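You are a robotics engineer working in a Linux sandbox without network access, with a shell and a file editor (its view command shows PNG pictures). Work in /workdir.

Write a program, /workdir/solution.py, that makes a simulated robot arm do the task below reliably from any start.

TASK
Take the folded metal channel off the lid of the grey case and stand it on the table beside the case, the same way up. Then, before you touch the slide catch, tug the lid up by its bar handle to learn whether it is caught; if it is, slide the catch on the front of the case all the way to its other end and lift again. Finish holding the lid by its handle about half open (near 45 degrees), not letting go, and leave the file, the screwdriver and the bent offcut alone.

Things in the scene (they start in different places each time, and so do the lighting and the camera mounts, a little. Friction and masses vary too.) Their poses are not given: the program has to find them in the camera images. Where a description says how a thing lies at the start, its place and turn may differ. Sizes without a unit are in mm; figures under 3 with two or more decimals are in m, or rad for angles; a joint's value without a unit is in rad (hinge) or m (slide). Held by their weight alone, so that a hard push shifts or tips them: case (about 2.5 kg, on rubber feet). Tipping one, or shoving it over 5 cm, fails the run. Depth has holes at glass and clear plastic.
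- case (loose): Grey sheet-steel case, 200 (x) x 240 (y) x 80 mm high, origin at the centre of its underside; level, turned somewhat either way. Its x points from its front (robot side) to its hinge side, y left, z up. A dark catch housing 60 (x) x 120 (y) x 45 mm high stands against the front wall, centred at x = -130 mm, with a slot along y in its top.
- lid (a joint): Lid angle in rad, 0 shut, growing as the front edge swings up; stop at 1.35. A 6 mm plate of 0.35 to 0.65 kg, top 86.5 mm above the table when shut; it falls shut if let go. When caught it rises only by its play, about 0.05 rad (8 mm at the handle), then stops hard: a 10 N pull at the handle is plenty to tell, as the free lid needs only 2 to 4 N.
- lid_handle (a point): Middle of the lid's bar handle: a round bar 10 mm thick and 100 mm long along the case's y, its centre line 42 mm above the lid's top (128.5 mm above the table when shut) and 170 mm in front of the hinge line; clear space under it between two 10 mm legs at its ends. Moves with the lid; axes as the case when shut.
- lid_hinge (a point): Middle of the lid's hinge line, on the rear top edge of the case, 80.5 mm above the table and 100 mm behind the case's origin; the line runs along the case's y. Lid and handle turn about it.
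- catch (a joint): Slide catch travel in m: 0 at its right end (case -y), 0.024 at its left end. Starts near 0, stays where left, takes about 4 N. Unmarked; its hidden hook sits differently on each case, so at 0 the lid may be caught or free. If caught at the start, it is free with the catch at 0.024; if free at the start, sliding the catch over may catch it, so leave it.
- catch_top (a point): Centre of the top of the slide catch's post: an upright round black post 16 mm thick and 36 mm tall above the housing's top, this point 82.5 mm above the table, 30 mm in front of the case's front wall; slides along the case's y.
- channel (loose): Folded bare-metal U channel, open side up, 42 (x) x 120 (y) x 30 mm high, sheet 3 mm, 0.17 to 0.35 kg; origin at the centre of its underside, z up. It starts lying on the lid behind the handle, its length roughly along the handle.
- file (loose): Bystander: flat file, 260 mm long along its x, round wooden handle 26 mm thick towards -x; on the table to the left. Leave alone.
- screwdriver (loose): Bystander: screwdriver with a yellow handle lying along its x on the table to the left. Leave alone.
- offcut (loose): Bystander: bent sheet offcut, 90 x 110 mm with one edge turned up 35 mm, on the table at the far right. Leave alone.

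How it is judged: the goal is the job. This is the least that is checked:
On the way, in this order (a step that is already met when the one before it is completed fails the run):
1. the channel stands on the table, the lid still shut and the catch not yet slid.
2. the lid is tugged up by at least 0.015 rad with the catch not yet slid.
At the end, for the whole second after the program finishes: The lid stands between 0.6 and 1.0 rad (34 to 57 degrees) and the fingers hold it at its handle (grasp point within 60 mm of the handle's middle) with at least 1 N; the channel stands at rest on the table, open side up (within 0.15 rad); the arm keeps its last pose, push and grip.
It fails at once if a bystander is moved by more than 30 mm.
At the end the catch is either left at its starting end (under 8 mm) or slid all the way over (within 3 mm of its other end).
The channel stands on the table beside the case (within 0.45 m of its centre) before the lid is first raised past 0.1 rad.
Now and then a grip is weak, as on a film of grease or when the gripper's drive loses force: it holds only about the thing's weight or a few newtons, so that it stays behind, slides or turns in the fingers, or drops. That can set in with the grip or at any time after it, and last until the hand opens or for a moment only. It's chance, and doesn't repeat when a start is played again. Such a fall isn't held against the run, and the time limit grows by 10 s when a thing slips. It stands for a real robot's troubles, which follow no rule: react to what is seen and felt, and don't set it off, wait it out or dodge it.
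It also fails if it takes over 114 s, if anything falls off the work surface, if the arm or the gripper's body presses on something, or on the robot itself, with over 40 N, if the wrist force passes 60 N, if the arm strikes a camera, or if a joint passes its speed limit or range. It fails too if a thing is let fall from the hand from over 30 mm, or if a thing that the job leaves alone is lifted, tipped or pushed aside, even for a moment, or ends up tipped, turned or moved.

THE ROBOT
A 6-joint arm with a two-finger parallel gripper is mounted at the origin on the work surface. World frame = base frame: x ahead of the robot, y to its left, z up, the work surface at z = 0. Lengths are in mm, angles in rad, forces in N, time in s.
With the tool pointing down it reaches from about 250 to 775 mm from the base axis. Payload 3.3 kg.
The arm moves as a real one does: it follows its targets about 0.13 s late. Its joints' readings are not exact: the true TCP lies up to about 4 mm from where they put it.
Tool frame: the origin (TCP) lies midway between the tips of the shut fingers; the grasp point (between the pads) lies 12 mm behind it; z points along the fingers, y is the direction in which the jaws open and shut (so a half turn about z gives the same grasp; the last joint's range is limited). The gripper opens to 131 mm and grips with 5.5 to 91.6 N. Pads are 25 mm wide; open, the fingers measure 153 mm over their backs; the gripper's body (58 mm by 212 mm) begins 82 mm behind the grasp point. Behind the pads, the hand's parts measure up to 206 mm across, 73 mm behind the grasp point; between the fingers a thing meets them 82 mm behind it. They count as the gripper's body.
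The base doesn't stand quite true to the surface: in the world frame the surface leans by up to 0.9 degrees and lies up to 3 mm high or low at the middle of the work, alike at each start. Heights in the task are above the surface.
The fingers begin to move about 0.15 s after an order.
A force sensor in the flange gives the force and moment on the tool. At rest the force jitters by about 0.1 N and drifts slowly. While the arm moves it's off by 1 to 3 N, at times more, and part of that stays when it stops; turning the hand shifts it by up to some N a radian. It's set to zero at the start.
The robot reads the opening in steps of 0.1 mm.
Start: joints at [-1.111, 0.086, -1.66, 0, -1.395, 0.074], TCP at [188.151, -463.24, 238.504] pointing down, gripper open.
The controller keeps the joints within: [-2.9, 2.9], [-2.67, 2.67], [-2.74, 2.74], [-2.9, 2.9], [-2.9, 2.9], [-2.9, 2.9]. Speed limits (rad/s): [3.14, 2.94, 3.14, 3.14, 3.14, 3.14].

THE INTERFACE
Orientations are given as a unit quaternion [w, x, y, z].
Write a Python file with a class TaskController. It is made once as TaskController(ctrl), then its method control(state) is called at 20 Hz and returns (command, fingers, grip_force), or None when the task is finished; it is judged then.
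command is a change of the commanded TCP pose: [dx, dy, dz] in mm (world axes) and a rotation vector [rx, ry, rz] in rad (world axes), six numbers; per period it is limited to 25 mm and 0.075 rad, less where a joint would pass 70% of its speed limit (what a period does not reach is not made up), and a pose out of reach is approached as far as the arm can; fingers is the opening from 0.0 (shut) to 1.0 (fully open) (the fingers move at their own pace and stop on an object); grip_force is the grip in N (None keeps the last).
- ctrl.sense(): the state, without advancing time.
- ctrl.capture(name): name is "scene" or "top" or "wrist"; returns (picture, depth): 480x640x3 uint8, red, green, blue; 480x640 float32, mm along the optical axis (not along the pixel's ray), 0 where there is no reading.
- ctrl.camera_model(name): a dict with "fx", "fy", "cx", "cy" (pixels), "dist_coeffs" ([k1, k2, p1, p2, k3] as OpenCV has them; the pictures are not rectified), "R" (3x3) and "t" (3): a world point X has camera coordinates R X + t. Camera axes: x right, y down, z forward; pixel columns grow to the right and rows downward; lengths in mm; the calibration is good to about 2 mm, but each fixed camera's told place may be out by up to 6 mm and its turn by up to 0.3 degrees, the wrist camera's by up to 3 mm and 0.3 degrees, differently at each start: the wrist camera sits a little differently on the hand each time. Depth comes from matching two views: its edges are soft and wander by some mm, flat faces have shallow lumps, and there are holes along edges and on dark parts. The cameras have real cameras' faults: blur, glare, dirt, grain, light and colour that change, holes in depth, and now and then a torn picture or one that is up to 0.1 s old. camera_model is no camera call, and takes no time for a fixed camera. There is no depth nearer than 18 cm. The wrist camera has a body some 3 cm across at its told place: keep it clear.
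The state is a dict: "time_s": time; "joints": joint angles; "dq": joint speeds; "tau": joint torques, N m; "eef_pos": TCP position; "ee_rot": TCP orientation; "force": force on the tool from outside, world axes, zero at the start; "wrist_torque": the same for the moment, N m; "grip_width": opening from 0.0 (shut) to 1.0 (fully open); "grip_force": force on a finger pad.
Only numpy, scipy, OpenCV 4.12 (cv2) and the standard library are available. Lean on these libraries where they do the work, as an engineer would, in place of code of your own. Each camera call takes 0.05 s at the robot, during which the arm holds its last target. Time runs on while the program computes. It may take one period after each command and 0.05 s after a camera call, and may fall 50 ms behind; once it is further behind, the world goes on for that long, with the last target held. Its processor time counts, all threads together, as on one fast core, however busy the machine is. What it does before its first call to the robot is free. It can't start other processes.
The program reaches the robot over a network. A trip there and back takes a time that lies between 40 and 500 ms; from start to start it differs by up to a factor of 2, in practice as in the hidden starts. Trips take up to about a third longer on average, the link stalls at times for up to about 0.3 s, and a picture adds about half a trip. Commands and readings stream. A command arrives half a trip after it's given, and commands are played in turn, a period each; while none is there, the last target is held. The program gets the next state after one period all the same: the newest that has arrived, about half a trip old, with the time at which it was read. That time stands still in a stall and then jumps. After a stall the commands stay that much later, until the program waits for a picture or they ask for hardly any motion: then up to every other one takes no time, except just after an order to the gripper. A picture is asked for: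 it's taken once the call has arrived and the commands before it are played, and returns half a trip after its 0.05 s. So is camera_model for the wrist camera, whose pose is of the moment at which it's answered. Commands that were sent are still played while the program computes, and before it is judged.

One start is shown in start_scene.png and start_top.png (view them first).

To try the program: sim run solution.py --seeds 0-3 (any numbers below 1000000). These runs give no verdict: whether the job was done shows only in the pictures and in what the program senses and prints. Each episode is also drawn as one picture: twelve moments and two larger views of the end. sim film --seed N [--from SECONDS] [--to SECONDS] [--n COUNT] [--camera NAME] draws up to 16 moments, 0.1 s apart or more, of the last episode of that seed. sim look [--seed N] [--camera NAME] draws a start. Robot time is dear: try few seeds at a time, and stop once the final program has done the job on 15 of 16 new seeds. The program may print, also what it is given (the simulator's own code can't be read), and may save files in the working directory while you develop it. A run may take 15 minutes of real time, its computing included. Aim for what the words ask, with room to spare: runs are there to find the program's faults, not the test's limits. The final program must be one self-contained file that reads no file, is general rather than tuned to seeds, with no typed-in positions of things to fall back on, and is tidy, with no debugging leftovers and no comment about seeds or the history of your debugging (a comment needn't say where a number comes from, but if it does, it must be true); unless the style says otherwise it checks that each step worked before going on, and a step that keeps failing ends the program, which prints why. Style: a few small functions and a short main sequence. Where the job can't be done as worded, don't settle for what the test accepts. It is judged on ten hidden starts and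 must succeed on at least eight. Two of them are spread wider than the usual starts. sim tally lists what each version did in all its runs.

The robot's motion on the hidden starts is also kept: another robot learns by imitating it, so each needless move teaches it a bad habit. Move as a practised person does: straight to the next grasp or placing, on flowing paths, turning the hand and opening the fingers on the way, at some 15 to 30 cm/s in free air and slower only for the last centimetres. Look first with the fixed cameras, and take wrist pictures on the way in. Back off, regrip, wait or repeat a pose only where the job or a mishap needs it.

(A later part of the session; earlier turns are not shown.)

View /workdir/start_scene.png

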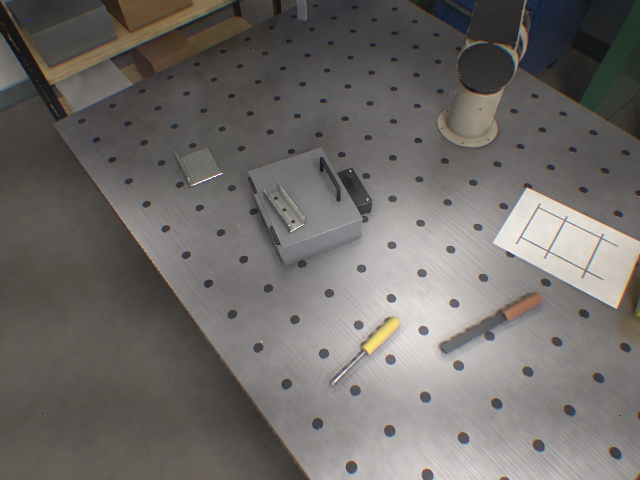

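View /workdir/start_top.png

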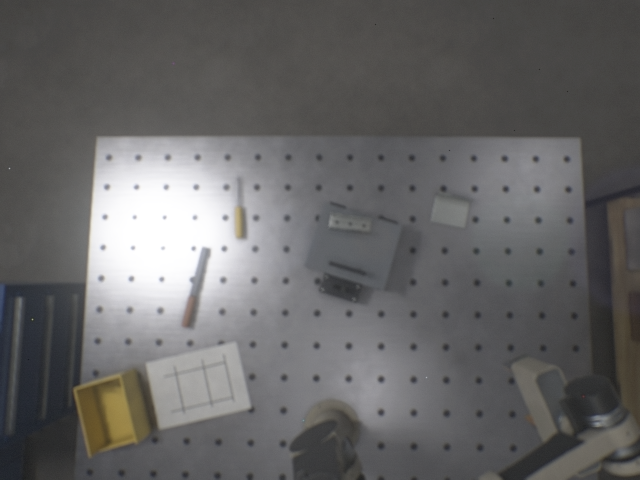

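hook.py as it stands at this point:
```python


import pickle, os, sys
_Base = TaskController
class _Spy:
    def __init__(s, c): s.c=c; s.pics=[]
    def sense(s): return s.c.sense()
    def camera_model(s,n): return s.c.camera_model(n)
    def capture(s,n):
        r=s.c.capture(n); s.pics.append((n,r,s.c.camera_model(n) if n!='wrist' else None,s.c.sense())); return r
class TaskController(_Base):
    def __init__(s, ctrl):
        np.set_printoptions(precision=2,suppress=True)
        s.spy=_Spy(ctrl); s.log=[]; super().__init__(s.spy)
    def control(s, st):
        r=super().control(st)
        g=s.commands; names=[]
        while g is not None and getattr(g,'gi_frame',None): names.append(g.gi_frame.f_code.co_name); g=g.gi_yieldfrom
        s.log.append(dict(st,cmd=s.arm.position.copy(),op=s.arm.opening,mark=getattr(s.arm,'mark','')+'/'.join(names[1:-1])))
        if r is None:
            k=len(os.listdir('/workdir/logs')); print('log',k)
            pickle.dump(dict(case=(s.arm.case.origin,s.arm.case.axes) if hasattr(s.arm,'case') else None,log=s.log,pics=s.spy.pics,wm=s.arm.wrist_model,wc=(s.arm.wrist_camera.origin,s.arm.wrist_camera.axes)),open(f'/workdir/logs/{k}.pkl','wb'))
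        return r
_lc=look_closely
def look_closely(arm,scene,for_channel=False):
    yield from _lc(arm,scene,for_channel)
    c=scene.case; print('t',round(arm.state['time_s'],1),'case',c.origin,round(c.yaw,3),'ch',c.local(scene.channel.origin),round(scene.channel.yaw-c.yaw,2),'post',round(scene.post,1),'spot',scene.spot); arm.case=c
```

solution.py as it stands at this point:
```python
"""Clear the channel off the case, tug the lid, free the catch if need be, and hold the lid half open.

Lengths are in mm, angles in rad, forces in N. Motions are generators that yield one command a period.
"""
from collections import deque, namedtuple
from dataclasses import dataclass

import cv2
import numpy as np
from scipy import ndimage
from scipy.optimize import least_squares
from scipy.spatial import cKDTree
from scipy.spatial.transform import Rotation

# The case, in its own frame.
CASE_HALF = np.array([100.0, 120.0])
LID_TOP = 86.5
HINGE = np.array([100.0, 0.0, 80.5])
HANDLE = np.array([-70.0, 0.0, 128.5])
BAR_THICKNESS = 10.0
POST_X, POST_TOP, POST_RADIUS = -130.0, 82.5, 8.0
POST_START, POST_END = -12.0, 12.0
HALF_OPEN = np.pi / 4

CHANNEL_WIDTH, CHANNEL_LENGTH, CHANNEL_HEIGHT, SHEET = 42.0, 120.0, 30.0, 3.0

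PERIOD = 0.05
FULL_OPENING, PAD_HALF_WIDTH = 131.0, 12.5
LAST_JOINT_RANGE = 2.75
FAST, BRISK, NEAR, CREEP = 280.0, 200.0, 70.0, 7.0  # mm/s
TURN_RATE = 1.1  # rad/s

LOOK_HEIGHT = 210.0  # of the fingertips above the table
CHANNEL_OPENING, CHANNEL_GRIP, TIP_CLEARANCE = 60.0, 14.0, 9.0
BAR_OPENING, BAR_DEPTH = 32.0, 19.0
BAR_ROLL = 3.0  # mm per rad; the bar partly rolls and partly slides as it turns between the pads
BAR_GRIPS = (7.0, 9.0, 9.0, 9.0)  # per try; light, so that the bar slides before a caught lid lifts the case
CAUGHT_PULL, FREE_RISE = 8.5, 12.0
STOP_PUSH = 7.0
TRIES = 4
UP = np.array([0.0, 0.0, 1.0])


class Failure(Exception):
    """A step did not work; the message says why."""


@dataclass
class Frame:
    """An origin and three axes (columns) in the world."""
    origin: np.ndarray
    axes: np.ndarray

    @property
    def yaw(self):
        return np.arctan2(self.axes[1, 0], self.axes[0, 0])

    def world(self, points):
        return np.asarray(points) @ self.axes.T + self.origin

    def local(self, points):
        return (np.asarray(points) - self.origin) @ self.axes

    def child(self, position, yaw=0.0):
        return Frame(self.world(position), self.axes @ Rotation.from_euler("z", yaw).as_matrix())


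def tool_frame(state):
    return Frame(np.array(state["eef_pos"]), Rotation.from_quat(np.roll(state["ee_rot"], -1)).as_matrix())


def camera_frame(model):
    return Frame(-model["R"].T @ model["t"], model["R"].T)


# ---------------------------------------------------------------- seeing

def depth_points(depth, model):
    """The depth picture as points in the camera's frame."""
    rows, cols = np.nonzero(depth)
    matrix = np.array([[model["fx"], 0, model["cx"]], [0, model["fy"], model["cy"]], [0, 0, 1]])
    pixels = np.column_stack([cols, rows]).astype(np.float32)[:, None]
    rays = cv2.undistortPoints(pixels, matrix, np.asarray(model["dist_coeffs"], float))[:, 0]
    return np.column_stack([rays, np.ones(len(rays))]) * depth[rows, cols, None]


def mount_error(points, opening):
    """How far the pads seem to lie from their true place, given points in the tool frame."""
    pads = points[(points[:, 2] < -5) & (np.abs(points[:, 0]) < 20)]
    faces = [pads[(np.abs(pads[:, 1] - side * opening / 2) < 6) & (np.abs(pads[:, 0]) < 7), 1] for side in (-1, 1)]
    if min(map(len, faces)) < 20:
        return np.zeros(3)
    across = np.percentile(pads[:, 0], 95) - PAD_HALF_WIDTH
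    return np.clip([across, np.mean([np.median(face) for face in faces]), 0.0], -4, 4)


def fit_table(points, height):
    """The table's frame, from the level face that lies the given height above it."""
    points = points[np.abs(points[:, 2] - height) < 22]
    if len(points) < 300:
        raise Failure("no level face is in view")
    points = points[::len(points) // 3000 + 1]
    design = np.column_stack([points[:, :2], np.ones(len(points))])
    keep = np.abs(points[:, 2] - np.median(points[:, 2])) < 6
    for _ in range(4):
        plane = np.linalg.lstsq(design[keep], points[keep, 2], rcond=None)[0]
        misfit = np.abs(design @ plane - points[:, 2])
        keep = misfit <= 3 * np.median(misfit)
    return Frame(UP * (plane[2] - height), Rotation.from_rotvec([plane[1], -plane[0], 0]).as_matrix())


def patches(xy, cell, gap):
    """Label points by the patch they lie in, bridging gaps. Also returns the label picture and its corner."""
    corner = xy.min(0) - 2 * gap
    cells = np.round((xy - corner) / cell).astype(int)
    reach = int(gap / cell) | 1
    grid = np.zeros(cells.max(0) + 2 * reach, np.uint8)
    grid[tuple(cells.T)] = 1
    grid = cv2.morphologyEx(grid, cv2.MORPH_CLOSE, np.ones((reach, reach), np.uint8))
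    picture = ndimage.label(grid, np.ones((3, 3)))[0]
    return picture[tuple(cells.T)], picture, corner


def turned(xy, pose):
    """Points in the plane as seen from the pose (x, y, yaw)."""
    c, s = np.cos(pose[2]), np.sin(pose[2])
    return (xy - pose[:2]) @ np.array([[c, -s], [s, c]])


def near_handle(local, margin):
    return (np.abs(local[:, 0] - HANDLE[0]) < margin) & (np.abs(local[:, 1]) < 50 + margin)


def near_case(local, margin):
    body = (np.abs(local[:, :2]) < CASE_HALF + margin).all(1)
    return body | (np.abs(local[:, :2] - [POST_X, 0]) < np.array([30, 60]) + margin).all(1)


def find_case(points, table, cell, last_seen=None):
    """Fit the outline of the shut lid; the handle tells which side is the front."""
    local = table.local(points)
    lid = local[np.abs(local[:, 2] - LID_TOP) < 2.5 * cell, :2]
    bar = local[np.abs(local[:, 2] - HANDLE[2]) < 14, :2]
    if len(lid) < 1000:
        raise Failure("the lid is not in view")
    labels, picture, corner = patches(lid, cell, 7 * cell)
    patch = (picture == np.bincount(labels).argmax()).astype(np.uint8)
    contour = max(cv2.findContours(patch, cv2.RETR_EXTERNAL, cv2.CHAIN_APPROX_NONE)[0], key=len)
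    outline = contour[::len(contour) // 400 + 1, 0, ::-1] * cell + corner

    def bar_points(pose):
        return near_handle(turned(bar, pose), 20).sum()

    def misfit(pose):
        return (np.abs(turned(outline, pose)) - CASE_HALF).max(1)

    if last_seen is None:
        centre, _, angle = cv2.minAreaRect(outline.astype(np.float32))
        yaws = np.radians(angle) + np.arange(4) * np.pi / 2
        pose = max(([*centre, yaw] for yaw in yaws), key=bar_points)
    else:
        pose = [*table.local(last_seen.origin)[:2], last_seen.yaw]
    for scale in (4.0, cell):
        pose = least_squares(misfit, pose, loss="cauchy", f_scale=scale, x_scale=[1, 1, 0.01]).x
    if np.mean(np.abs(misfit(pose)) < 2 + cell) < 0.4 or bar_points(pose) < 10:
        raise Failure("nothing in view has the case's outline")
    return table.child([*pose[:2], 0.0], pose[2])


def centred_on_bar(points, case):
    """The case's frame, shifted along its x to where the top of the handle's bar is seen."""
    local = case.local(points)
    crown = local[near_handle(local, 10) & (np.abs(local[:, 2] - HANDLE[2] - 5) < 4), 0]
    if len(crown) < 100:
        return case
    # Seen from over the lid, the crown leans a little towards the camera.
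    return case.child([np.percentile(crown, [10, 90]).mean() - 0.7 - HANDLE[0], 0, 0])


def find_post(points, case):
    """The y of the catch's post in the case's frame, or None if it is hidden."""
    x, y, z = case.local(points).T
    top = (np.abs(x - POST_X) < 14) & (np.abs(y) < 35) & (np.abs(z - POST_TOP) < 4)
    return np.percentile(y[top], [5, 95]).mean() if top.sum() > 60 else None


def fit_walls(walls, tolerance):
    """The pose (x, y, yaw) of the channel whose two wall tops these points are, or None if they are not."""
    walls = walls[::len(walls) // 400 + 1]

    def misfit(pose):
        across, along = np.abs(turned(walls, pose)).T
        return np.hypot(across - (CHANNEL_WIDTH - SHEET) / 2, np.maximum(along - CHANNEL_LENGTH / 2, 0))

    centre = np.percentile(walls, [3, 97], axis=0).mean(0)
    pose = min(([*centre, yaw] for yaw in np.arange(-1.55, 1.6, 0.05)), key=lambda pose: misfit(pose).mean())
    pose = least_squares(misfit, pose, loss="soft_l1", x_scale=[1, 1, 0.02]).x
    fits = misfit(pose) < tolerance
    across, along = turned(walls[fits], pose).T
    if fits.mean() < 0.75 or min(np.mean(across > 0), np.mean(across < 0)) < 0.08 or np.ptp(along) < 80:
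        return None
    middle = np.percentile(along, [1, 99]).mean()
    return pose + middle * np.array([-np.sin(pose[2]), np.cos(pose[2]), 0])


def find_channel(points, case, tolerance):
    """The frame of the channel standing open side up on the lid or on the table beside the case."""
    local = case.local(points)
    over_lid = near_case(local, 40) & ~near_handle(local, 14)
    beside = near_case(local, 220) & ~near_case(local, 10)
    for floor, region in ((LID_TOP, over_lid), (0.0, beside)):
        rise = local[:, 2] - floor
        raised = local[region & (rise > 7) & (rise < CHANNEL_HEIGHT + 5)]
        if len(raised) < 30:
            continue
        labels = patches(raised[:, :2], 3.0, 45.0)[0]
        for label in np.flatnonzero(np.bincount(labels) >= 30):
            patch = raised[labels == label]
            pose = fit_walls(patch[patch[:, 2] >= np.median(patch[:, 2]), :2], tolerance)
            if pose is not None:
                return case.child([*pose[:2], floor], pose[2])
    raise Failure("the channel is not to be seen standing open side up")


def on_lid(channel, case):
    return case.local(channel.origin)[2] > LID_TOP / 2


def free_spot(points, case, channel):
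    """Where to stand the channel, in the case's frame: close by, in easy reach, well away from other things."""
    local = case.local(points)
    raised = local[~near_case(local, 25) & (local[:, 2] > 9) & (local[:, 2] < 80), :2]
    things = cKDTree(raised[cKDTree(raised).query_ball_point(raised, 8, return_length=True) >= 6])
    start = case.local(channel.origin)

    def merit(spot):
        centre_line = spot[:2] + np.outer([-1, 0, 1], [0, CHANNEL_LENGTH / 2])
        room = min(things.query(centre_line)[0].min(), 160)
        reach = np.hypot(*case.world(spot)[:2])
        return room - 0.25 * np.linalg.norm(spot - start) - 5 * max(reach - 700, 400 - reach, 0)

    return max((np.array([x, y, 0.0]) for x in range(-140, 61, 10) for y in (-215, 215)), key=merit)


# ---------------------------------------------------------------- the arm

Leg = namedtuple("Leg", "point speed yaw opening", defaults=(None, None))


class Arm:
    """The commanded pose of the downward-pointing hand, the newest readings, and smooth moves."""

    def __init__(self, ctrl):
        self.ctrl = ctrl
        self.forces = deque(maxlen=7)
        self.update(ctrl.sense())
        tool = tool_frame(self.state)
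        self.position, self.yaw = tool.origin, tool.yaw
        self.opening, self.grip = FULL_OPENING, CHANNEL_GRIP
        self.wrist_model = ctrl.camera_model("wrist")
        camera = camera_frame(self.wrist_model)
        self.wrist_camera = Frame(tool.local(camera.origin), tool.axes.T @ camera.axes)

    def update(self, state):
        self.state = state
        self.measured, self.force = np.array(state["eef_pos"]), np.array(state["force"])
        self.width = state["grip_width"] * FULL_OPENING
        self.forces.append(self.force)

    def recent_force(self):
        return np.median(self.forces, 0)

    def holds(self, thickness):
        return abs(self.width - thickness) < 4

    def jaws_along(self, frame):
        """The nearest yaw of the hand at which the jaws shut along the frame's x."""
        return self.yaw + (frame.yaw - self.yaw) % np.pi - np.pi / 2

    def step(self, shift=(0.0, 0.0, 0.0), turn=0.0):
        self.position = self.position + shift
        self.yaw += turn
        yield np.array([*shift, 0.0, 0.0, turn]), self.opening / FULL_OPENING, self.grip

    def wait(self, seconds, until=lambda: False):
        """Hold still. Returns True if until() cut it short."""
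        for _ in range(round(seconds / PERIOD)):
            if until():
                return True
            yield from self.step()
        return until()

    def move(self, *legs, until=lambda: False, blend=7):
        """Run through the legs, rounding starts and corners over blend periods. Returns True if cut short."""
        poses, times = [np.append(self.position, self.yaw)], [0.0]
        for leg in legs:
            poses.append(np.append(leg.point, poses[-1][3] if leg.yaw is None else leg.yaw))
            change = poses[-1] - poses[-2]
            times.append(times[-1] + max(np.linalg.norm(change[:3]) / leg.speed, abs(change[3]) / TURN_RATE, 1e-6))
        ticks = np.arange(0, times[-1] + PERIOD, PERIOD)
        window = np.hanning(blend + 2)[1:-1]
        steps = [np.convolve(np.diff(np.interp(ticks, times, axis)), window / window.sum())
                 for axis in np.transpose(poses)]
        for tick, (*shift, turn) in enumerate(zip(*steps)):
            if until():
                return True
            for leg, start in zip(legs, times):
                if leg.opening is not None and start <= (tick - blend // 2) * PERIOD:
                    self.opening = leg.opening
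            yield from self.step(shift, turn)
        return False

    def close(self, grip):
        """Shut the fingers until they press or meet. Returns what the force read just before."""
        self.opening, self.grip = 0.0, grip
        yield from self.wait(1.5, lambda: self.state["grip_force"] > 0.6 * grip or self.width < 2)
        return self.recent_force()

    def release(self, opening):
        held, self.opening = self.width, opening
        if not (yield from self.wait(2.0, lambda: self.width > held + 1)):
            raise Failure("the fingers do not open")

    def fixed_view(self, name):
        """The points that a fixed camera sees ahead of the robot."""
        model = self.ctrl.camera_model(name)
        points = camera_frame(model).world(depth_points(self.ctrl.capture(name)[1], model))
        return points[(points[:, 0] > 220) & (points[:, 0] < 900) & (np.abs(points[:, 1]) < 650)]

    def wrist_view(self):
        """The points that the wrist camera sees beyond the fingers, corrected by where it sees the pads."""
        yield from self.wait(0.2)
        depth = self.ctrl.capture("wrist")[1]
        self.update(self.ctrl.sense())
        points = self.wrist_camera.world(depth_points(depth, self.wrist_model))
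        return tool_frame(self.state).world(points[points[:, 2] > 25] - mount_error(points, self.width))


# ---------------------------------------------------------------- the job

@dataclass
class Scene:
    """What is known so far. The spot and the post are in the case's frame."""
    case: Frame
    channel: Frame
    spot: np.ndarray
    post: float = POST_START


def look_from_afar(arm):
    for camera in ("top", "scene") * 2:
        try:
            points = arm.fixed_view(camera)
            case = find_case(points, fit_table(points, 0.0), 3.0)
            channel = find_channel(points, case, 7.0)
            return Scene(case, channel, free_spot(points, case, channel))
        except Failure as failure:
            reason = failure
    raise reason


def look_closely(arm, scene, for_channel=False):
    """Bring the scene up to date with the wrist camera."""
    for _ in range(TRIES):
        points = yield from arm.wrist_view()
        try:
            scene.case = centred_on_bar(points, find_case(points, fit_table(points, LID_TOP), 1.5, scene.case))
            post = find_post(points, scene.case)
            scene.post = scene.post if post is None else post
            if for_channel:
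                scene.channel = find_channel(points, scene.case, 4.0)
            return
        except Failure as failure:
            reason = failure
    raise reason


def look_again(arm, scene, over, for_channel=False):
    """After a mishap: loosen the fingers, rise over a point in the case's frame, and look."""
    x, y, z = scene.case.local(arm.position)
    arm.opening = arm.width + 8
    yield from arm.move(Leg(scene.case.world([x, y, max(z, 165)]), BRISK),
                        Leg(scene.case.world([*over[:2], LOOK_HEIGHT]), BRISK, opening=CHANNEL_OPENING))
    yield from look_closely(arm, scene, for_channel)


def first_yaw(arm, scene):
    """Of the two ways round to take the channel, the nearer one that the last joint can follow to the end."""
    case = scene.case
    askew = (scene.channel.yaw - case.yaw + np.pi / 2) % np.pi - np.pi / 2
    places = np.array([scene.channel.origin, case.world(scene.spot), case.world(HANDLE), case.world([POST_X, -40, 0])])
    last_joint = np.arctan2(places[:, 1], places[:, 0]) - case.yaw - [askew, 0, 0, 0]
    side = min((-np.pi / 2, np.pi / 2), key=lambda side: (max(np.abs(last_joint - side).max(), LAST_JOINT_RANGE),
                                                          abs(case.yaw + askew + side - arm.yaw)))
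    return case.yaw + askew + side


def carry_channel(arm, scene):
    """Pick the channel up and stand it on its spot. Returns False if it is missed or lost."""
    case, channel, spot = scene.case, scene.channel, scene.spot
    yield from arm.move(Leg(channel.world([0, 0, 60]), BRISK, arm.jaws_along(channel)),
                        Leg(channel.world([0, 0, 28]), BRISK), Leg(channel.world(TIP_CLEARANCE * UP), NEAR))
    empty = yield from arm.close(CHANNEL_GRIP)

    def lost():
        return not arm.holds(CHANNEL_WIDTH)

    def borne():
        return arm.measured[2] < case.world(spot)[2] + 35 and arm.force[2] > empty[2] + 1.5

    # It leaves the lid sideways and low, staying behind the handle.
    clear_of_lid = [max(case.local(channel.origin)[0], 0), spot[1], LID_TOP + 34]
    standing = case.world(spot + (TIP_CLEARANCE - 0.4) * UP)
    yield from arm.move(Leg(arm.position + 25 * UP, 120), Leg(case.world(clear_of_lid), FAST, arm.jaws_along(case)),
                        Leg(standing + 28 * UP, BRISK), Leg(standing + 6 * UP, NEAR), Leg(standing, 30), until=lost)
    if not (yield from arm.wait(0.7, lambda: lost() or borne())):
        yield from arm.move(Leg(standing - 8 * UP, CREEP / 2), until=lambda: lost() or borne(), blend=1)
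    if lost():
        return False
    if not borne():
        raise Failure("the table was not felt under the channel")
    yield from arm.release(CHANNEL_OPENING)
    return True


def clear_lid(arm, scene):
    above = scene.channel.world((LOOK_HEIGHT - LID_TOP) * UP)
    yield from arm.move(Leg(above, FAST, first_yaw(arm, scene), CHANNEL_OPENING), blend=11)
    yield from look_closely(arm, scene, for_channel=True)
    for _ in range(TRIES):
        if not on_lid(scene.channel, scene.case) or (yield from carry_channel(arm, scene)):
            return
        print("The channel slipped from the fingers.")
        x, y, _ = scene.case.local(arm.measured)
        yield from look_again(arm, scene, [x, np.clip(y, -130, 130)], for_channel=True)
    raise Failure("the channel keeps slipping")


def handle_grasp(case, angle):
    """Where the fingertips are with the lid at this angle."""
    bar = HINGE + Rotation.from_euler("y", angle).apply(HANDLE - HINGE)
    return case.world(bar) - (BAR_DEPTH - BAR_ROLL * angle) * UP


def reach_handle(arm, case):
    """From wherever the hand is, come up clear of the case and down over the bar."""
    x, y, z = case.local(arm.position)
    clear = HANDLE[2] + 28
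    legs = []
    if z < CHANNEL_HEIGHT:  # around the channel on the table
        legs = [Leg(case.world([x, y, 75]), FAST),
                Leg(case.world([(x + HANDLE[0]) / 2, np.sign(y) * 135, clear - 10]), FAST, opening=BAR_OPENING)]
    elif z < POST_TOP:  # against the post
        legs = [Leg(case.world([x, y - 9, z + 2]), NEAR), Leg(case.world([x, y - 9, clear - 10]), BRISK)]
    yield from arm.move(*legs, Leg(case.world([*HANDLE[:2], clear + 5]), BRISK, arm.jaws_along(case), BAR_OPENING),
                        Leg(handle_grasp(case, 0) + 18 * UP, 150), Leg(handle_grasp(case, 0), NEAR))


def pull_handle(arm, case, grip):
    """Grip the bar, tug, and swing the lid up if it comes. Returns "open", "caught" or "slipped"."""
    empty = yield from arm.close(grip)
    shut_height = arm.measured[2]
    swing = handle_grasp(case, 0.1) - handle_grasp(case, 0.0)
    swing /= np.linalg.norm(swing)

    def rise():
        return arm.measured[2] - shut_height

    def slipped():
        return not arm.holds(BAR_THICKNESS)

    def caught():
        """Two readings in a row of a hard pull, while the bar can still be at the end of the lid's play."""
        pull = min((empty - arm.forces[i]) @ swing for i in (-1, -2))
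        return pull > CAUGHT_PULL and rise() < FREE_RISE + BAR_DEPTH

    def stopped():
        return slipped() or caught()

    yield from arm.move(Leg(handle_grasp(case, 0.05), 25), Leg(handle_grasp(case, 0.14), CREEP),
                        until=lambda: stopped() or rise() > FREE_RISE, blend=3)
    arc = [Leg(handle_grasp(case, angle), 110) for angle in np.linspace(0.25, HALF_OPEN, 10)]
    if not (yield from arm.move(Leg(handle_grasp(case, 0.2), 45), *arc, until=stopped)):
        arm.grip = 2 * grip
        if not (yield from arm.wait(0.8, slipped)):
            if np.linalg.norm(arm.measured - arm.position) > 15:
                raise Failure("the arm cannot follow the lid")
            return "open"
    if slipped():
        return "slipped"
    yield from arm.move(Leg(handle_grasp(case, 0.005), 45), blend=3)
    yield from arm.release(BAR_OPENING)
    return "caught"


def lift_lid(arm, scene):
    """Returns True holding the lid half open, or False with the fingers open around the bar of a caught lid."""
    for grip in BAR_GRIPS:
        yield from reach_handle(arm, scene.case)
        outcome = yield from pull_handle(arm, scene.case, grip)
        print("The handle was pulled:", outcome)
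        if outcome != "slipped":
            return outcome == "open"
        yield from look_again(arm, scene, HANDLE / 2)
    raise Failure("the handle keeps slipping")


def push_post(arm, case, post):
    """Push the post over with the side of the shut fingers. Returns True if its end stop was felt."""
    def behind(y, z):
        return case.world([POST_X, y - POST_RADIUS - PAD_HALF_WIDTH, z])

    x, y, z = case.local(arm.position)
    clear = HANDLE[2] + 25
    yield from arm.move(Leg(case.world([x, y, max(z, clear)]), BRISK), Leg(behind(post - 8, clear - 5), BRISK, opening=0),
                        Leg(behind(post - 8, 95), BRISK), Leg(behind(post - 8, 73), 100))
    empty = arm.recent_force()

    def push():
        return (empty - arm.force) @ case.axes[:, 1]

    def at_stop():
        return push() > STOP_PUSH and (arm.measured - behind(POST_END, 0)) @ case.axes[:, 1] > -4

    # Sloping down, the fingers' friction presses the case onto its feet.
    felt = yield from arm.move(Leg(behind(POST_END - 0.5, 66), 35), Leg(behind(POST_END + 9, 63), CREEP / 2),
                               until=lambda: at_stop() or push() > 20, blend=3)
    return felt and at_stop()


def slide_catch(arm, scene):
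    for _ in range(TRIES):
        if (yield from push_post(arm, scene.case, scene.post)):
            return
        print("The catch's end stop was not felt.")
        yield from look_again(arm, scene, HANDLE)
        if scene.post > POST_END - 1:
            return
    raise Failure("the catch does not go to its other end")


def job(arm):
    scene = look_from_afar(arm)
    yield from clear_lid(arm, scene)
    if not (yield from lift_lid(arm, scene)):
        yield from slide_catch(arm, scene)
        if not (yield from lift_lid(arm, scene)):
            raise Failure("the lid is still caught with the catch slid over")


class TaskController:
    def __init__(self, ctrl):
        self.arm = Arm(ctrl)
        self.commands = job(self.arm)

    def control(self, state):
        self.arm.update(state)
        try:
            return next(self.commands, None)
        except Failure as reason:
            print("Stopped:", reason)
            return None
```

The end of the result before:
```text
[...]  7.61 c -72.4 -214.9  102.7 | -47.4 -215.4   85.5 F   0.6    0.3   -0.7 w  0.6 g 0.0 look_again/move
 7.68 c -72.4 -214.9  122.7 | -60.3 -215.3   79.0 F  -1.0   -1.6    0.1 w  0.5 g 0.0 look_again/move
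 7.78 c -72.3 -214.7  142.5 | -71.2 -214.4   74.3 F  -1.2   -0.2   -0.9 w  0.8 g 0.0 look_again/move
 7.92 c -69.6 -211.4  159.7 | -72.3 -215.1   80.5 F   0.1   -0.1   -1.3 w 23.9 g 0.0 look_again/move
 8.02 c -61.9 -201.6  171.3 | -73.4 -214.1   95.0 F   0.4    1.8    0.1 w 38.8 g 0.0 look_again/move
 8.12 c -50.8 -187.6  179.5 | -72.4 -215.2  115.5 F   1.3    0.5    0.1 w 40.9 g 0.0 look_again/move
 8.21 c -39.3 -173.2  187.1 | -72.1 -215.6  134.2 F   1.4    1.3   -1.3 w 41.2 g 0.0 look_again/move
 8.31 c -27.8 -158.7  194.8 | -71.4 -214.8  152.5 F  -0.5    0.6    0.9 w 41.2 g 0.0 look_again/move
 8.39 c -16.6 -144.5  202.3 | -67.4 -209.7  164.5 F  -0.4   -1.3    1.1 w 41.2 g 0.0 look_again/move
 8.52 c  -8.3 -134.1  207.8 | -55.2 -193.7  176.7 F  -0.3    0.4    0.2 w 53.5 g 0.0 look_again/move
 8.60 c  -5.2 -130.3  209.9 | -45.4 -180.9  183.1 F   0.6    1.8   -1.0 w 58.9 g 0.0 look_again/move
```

```bash
cd /workdir; cat > t5.py <<'E'
from solution import *
import pickle,sys
np.set_printoptions(precision=1,suppress=True,linewidth=160)
Q=[];X=[]
ims=[]
for k in range(2,15):
    d=pickle.load(open(f'logs/{k}.pkl','rb'));Q+=[l['joints'] for l in d['log']];X+=[l['eef_pos'] for l in d['log']]
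    n,(im,dep),m,_=d['pics'][0];P=camera_frame(m).world(depth_points(dep,m));P=P[(P[:,0]>220)&(P[:,0]<900)&(abs(P[:,1])<650)]
    c=find_case(P,fit_table(P,0),3.);ch=find_channel(P,c,7);sp=free_spot(P,c,ch);L=c.local(P);R=P[~near_case(L,25)&(L[:,2]>9)&(L[:,2]<80)]
    K=np.array([[m['fx'],0,m['cx']],[0,m['fy'],m['cy']],[0,0,1]]);pr=lambda p:cv2.projectPoints(p,cv2.Rodrigues(m['R'])[0],m['t'],K,m['dist_coeffs'])[0][:,0].astype(int)
    im=im[...,::-1].copy();u=pr(R);im[u[:,1],u[:,0]]=(0,0,255);cv2.polylines(im,[pr(c.world(sp+np.array([[-21,-60,0],[21,-60,0],[21,60,0],[-21,60,0]])))],True,(0,255,0));ims.append(im[130:370,130:530])
cv2.imwrite('v.png',np.vstack([np.hstack(ims[i:i+4]) for i in (0,4,8)]))
Q=np.array(Q);X=np.array(X);r=np.hypot(X[:,0],X[:,1])
a,b=Q[:,1],Q[:,1]+Q[:,2]
for b in (Q[:,1]+Q[:,2],Q[:,1]-Q[:,2]):
    A=np.c_[np.sin(a),np.cos(a),np.sin(b),np.cos(b),np.ones(len(a))]
    for y in (r,X[:,2]):
        s=np.linalg.lstsq(A,y,rcond=None)[0];print(s,np.std(A@s-y))
d=pickle.load(open('logs/12.pkl','rb'));w=d['pics'][-1];st=w[3];L=Frame(*d['wc']).world(depth_points(w[1][1],d['wm']));L=Frame(*d['case']).local(tool_frame(st).world(L[L[:,2]>25]))
L=L[(L[:,1]<-150)&(L[:,1]>-230)&(abs(L[:,0])<60)];im=np.zeros((300,600,3),'u1');im[np.clip(((50-L[:,2])*5).astype(int),0,299),((L[:,0]+60)*5).astype(int)]=255;cv2.imwrite('w.png',im)
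E
python3 t5.py
```

View /workdir/v.png

View /workdir/w.png

```text
[ 70.4 112.   31.3 173.4 417.8] 4.040400563883019
[-833.6  706.   152.2  430.9 -243.7] 2.7609015307891793
[392.9   5.3 463.2   4.8   5.9] 1.1518233774089865
[  0.  391.8  -0.3 472.3 -69.1] 0.02976446641493428
```

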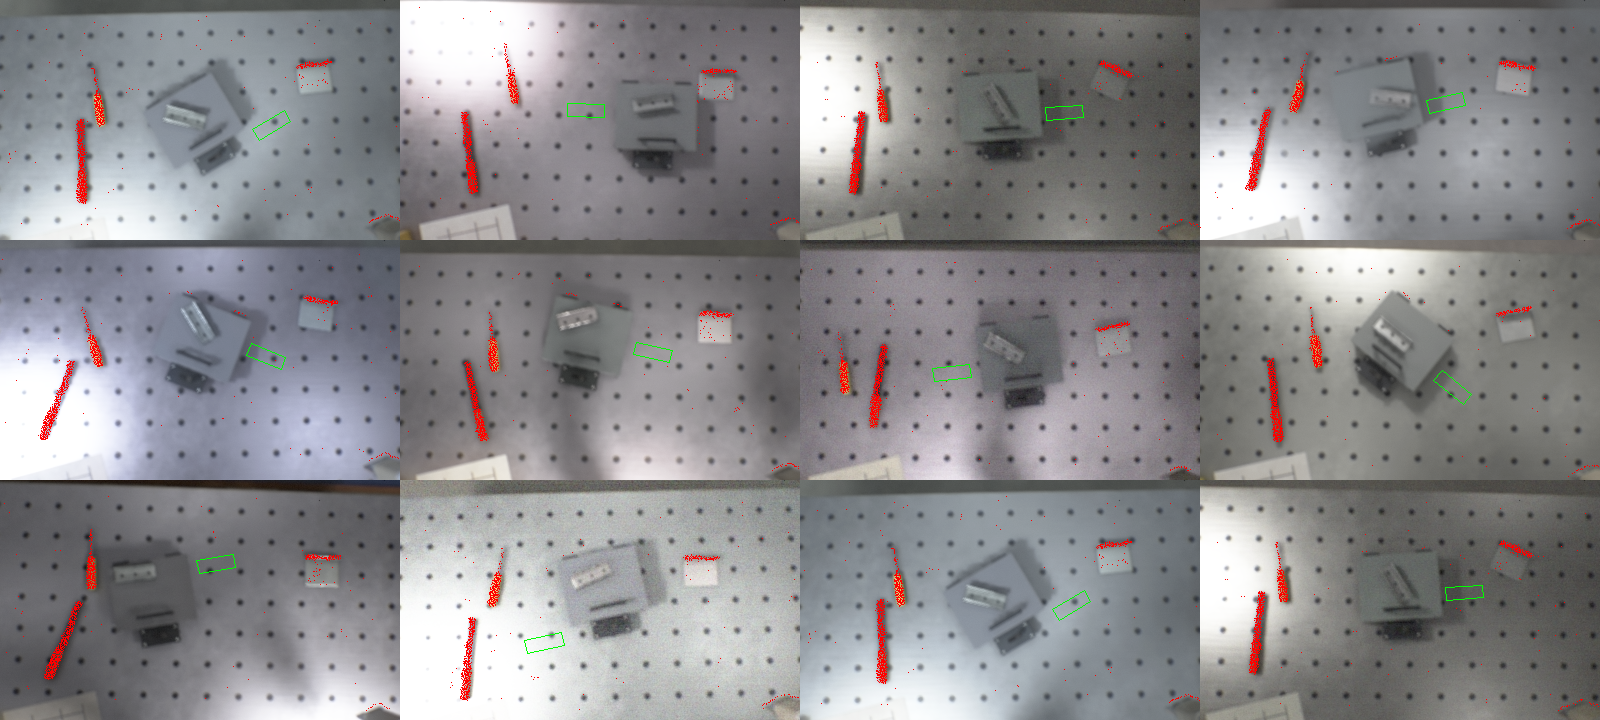

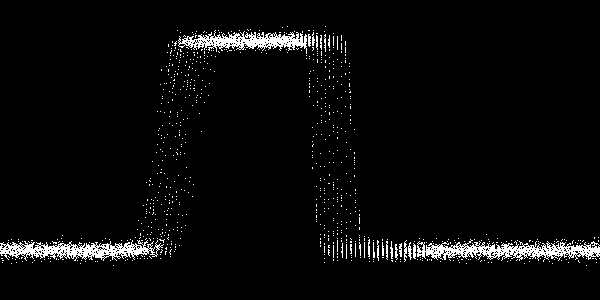

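```bash
cd /workdir; python3 - <<'E'
s=open('solution.py').read()
def rep(a,b):
    global s
    assert s.count(a)==1,a
    s=s.replace(a,b)
rep('''def find_channel(points, case, tolerance):
    """The frame of the channel standing open side up on the lid or on the table beside the case."""
    local = case.local(points)
    over_lid = near_case(local, 40) & ~near_handle(local, 14)
    beside = near_case(local, 220) & ~near_case(local, 10)
    for floor, region in ((LID_TOP, over_lid), (0.0, beside)):
        rise = local[:, 2] - floor
        raised = local[region & (rise > 7) & (rise < CHANNEL_HEIGHT + 5)]
''','''def find_channel(points, case, floors, tolerance):
    """The frame of the channel standing open side up on one of the floors: the lid or the table beside the case."""
    local = case.local(points)
    regions = {LID_TOP: near_case(local, 40) & ~near_handle(local, 14),
               TABLE: near_case(local, 220) & ~near_case(local, 10)}
    for floor in floors:
        rise = local[:, 2] - floor
        raised = local[regions[floor] & (rise > 7) & (rise < CHANNEL_HEIGHT + 5)]
''')
rep('LID_TOP = 86.5\n','TABLE, LID_TOP = 0.0, 86.5\n')
rep('fit_table(points, 0.0), 3.0)','fit_table(points, TABLE), 3.0)')
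rep('find_channel(points, case, 7.0)','find_channel(points, case, [LID_TOP], 7.0)')
rep('''def look_closely(arm, scene, for_channel=False):
    """Bring the scene up to date with the wrist camera."""''','''def look_closely(arm, scene, floors):
    """Bring the scene up to date with the wrist camera. The channel is sought on the given floors, if any."""''')
rep('''            if for_channel:
                scene.channel = find_channel(points, scene.case, 4.0)''','''            if floors:
                scene.channel = find_channel(points, scene.case, floors, 4.0)''')
rep('over, for_channel=False):','over, floors=()):')
rep('look_closely(arm, scene, for_channel)','look_closely(arm, scene, floors)')
rep('look_closely(arm, scene, for_channel=True)','look_closely(arm, scene, [LID_TOP])')
rep('130)], for_channel=True)','130)], [LID_TOP, TABLE])')
rep('''        yield from self.wait(1.5, lambda: self.state["grip_force"] > 0.6 * grip or self.width < 2)
        return self.recent_force()
''','''        yield from self.wait(1.5, lambda: self.state["grip_force"] > 1 or self.width < 2)
        empty = self.recent_force()
        yield from self.wait(0.2, lambda: self.state["grip_force"] > 0.6 * grip)
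        return empty
''')
rep('''Leg(standing + 28 * UP, BRISK), Leg(standing + 6 * UP, NEAR), Leg(standing, 30), until=lost)''','''Leg(standing + 45 * UP, BRISK), Leg(standing + 22 * UP, 150), Leg(standing + 6 * UP, NEAR),
                        Leg(standing, 30), until=lost)''')
rep('standing - 8 * UP','standing - 6 * UP')
rep('''    if lost():
        return False
    if not borne():
        raise Failure("the table was not felt under the channel")
''','''    if lost() or not borne():
        return False
''')
rep('Returns False if it is missed or lost.','Returns True if the table was felt to bear it.')
rep('"The channel slipped from the fingers."','"The channel was missed or slipped in the fingers."')
rep('range(-140, 61, 10)','range(-180, 61, 10)')
rep('''    yield from arm.move(Leg(case.world([x, y, max(z, clear)]), BRISK), Leg(behind(post - 8, clear - 5), BRISK, opening=0),
''','''    yield from arm.move(Leg(case.world([x, y, max(z, clear)]), BRISK),
                        Leg(behind(post - 8, clear - 5), BRISK, opening=0),
''')
rep('''    for _ in range(TRIES):
        if not on_lid(scene.channel, scene.case) or (yield from carry_channel(arm, scene)):
            return
''','''    for _ in range(TRIES):
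        if (yield from carry_channel(arm, scene)):
            return
''')
rep('''[LID_TOP, TABLE])
''','''[LID_TOP, TABLE])
        if not on_lid(scene.channel, scene.case):
            return
''')
rep('''    arm.opening = arm.width + 8
''','''    arm.opening = min(arm.width + 8, FULL_OPENING)
''')
rep('''        if (yield from push_post(arm, scene.case, scene.post)):
            return
''','''        if (yield from push_post(arm, scene.case, scene.post)):
            print("The catch was felt to reach its end stop.")
            return
''')
rep('''    arm.grip = 2 * grip''','''    arm.grip = 2 * grip''')
open('solution.py','w').write(s)
E
sed -i 's/for_channel=False/floors/; s/_lc(arm,scene,for_channel)/_lc(arm,scene,floors)/' hook.py
awk 'length>120' solution.py; python3 -m pyflakes solution.py 2>/dev/null; sed -n '/the job$/,$p' solution.py
(cat solution.py hook.py; echo "MODE=lambda o: '-d'"; cat inject.py) > dev.py; sim run dev.py --seeds 20
```

```text
# ---------------------------------------------------------------- the job

@dataclass
class Scene:
    """What is known so far. The spot and the post are in the case's frame."""
    case: Frame
    channel: Frame
    spot: np.ndarray
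    post: float = POST_START


def look_from_afar(arm):
    for camera in ("top", "scene") * 2:
        try:
            points = arm.fixed_view(camera)
            case = find_case(points, fit_table(points, TABLE), 3.0)
            channel = find_channel(points, case, [LID_TOP], 7.0)
            return Scene(case, channel, free_spot(points, case, channel))
        except Failure as failure:
            reason = failure
    raise reason


def look_closely(arm, scene, floors):
    """Bring the scene up to date with the wrist camera. The channel is sought on the given floors, if any."""
    for _ in range(TRIES):
        points = yield from arm.wrist_view()
        try:
            scene.case = centred_on_bar(points, find_case(points, fit_table(points, LID_TOP), 1.5, scene.case))
            post = find_post(points, scene.case)
            scene.post = scene.post if post is None else post
            if floors:
                scene.channel = find_channel(points, scene.case, floors, 4.0)
            return
        except Failure as failure:
            reason = failure
    raise reason


def look_again(arm, scene, over, floors=()):
    """After a mishap: loosen the fingers, rise over a point in the case's frame, and look."""
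    x, y, z = scene.case.local(arm.position)
    arm.opening = min(arm.width + 8, FULL_OPENING)
    yield from arm.move(Leg(scene.case.world([x, y, max(z, 165)]), BRISK),
                        Leg(scene.case.world([*over[:2], LOOK_HEIGHT]), BRISK, opening=CHANNEL_OPENING))
    yield from look_closely(arm, scene, floors)


def first_yaw(arm, scene):
    """Of the two ways round to take the channel, the nearer one that the last joint can follow to the end."""
    case = scene.case
    askew = (scene.channel.yaw - case.yaw + np.pi / 2) % np.pi - np.pi / 2
    places = np.array([scene.channel.origin, case.world(scene.spot), case.world(HANDLE), case.world([POST_X, -40, 0])])
    last_joint = np.arctan2(places[:, 1], places[:, 0]) - case.yaw - [askew, 0, 0, 0]
    side = min((-np.pi / 2, np.pi / 2), key=lambda side: (max(np.abs(last_joint - side).max(), LAST_JOINT_RANGE),
                                                          abs(case.yaw + askew + side - arm.yaw)))
    return case.yaw + askew + side


def carry_channel(arm, scene):
    """Pick the channel up and stand it on its spot. Returns True if the table was felt to bear it."""
    case, channel, spot = scene.case, scene.channel, scene.spot
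    yield from arm.move(Leg(channel.world([0, 0, 60]), BRISK, arm.jaws_along(channel)),
                        Leg(channel.world([0, 0, 28]), BRISK), Leg(channel.world(TIP_CLEARANCE * UP), NEAR))
    empty = yield from arm.close(CHANNEL_GRIP)

    def lost():
        return not arm.holds(CHANNEL_WIDTH)

    def borne():
        return arm.measured[2] < case.world(spot)[2] + 35 and arm.force[2] > empty[2] + 1.5

    # It leaves the lid sideways and low, staying behind the handle.
    clear_of_lid = [max(case.local(channel.origin)[0], 0), spot[1], LID_TOP + 34]
    standing = case.world(spot + (TIP_CLEARANCE - 0.4) * UP)
    yield from arm.move(Leg(arm.position + 25 * UP, 120), Leg(case.world(clear_of_lid), FAST, arm.jaws_along(case)),
                        Leg(standing + 45 * UP, BRISK), Leg(standing + 22 * UP, 150), Leg(standing + 6 * UP, NEAR),
                        Leg(standing, 30), until=lost)
    if not (yield from arm.wait(0.7, lambda: lost() or borne())):
        yield from arm.move(Leg(standing - 6 * UP, CREEP / 2), until=lambda: lost() or borne(), blend=1)
    if lost() or not borne():
        return False
    yield from arm.release(CHANNEL_OPENING)
    return True


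def clear_lid(arm, scene):
    above = scene.channel.world((LOOK_HEIGHT - LID_TOP) * UP)
    yield from arm.move(Leg(above, FAST, first_yaw(arm, scene), CHANNEL_OPENING), blend=11)
    yield from look_closely(arm, scene, [LID_TOP])
    for _ in range(TRIES):
        if (yield from carry_channel(arm, scene)):
            return
        print("The channel was missed or slipped in the fingers.")
        x, y, _ = scene.case.local(arm.measured)
        yield from look_again(arm, scene, [x, np.clip(y, -130, 130)], [LID_TOP, TABLE])
        if not on_lid(scene.channel, scene.case):
            return
    raise Failure("the channel keeps slipping")


def handle_grasp(case, angle):
    """Where the fingertips are with the lid at this angle."""
    bar = HINGE + Rotation.from_euler("y", angle).apply(HANDLE - HINGE)
    return case.world(bar) - (BAR_DEPTH - BAR_ROLL * angle) * UP


def reach_handle(arm, case):
    """From wherever the hand is, come up clear of the case and down over the bar."""
    x, y, z = case.local(arm.position)
    clear = HANDLE[2] + 28
    legs = []
    if z < CHANNEL_HEIGHT:  # around the channel on the table
        legs = [Leg(case.world([x, y, 75]), FAST),
                Leg(case.world([(x + HANDLE[0]) / 2, np.sign(y) * 135, clear - 10]), FAST, opening=BAR_OPENING)]
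    elif z < POST_TOP:  # against the post
        legs = [Leg(case.world([x, y - 9, z + 2]), NEAR), Leg(case.world([x, y - 9, clear - 10]), BRISK)]
    yield from arm.move(*legs, Leg(case.world([*HANDLE[:2], clear + 5]), BRISK, arm.jaws_along(case), BAR_OPENING),
                        Leg(handle_grasp(case, 0) + 18 * UP, 150), Leg(handle_grasp(case, 0), NEAR))


def pull_handle(arm, case, grip):
    """Grip the bar, tug, and swing the lid up if it comes. Returns "open", "caught" or "slipped"."""
    empty = yield from arm.close(grip)
    shut_height = arm.measured[2]
    swing = handle_grasp(case, 0.1) - handle_grasp(case, 0.0)
    swing /= np.linalg.norm(swing)

    def rise():
        return arm.measured[2] - shut_height

    def slipped():
        return not arm.holds(BAR_THICKNESS)

    def caught():
        """Two readings in a row of a hard pull, while the bar can still be at the end of the lid's play."""
        pull = min((empty - arm.forces[i]) @ swing for i in (-1, -2))
        return pull > CAUGHT_PULL and rise() < FREE_RISE + BAR_DEPTH

    def stopped():
        return slipped() or caught()

    yield from arm.move(Leg(handle_grasp(case, 0.05), 25), Leg(handle_grasp(case, 0.14), CREEP),
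                        until=lambda: stopped() or rise() > FREE_RISE, blend=3)
    arc = [Leg(handle_grasp(case, angle), 110) for angle in np.linspace(0.25, HALF_OPEN, 10)]
    if not (yield from arm.move(Leg(handle_grasp(case, 0.2), 45), *arc, until=stopped)):
        arm.grip = 2 * grip
        if not (yield from arm.wait(0.8, slipped)):
            if np.linalg.norm(arm.measured - arm.position) > 15:
                raise Failure("the arm cannot follow the lid")
            return "open"
    if slipped():
        return "slipped"
    yield from arm.move(Leg(handle_grasp(case, 0.005), 45), blend=3)
    yield from arm.release(BAR_OPENING)
    return "caught"


def lift_lid(arm, scene):
    """Returns True holding the lid half open, or False with the fingers open around the bar of a caught lid."""
    for grip in BAR_GRIPS:
        yield from reach_handle(arm, scene.case)
        outcome = yield from pull_handle(arm, scene.case, grip)
        print("The handle was pulled:", outcome)
        if outcome != "slipped":
            return outcome == "open"
        yield from look_again(arm, scene, HANDLE / 2)
    raise Failure("the handle keeps slipping")


def push_post(arm, case, post):
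    """Push the post over with the side of the shut fingers. Returns True if its end stop was felt."""
    def behind(y, z):
        return case.world([POST_X, y - POST_RADIUS - PAD_HALF_WIDTH, z])

    x, y, z = case.local(arm.position)
    clear = HANDLE[2] + 25
    yield from arm.move(Leg(case.world([x, y, max(z, clear)]), BRISK),
                        Leg(behind(post - 8, clear - 5), BRISK, opening=0),
                        Leg(behind(post - 8, 95), BRISK), Leg(behind(post - 8, 73), 100))
    empty = arm.recent_force()

    def push():
        return (empty - arm.force) @ case.axes[:, 1]

    def at_stop():
        return push() > STOP_PUSH and (arm.measured - behind(POST_END, 0)) @ case.axes[:, 1] > -4

    # Sloping down, the fingers' friction presses the case onto its feet.
    felt = yield from arm.move(Leg(behind(POST_END - 0.5, 66), 35), Leg(behind(POST_END + 9, 63), CREEP / 2),
                               until=lambda: at_stop() or push() > 20, blend=3)
    return felt and at_stop()


def slide_catch(arm, scene):
    for _ in range(TRIES):
        if (yield from push_post(arm, scene.case, scene.post)):
            print("The catch was felt to reach its end stop.")
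            return
        print("The catch's end stop was not felt.")
        yield from look_again(arm, scene, HANDLE)
        if scene.post > POST_END - 1:
            return
    raise Failure("the catch does not go to its other end")


def job(arm):
    scene = look_from_afar(arm)
    yield from clear_lid(arm, scene)
    if not (yield from lift_lid(arm, scene)):
        yield from slide_catch(arm, scene)
        if not (yield from lift_lid(arm, scene)):
            raise Failure("the lid is still caught with the catch slid over")


class TaskController:
    def __init__(self, ctrl):
        self.arm = Arm(ctrl)
        self.commands = job(self.arm)

    def control(self, state):
        self.arm.update(state)
        try:
            return next(self.commands, None)
        except Failure as reason:
            print("Stopped:", reason)
            return None
seed 20: ran (22.64 s, 0.24 s of it while the program computed)
  peaks (forces smoothed over 0.04 s; joint_speed as a share of its limit): {'wrist_N': 17.76, 'joint_speed': 0.21}
  printed:
    t 3.8 case [544.47  86.72   1.72] -0.125 ch [ -2.95 -21.8   86.5 ] 0.71 post -12.0 spot [ -10. -215.    0.]
    drop bar 13.6833
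    The handle was pulled: slipped
    t 15.1 case [543.94  86.35   0.95] -0.14 ch [ -1.95 -21.41  87.29] 0.72 post -12.2 spot [ -10. -215.    0.]
    The handle was pulled: open
    log 15
seed 20 drawn, picture: /workdir/pics/film_22_20.png
1 run
```

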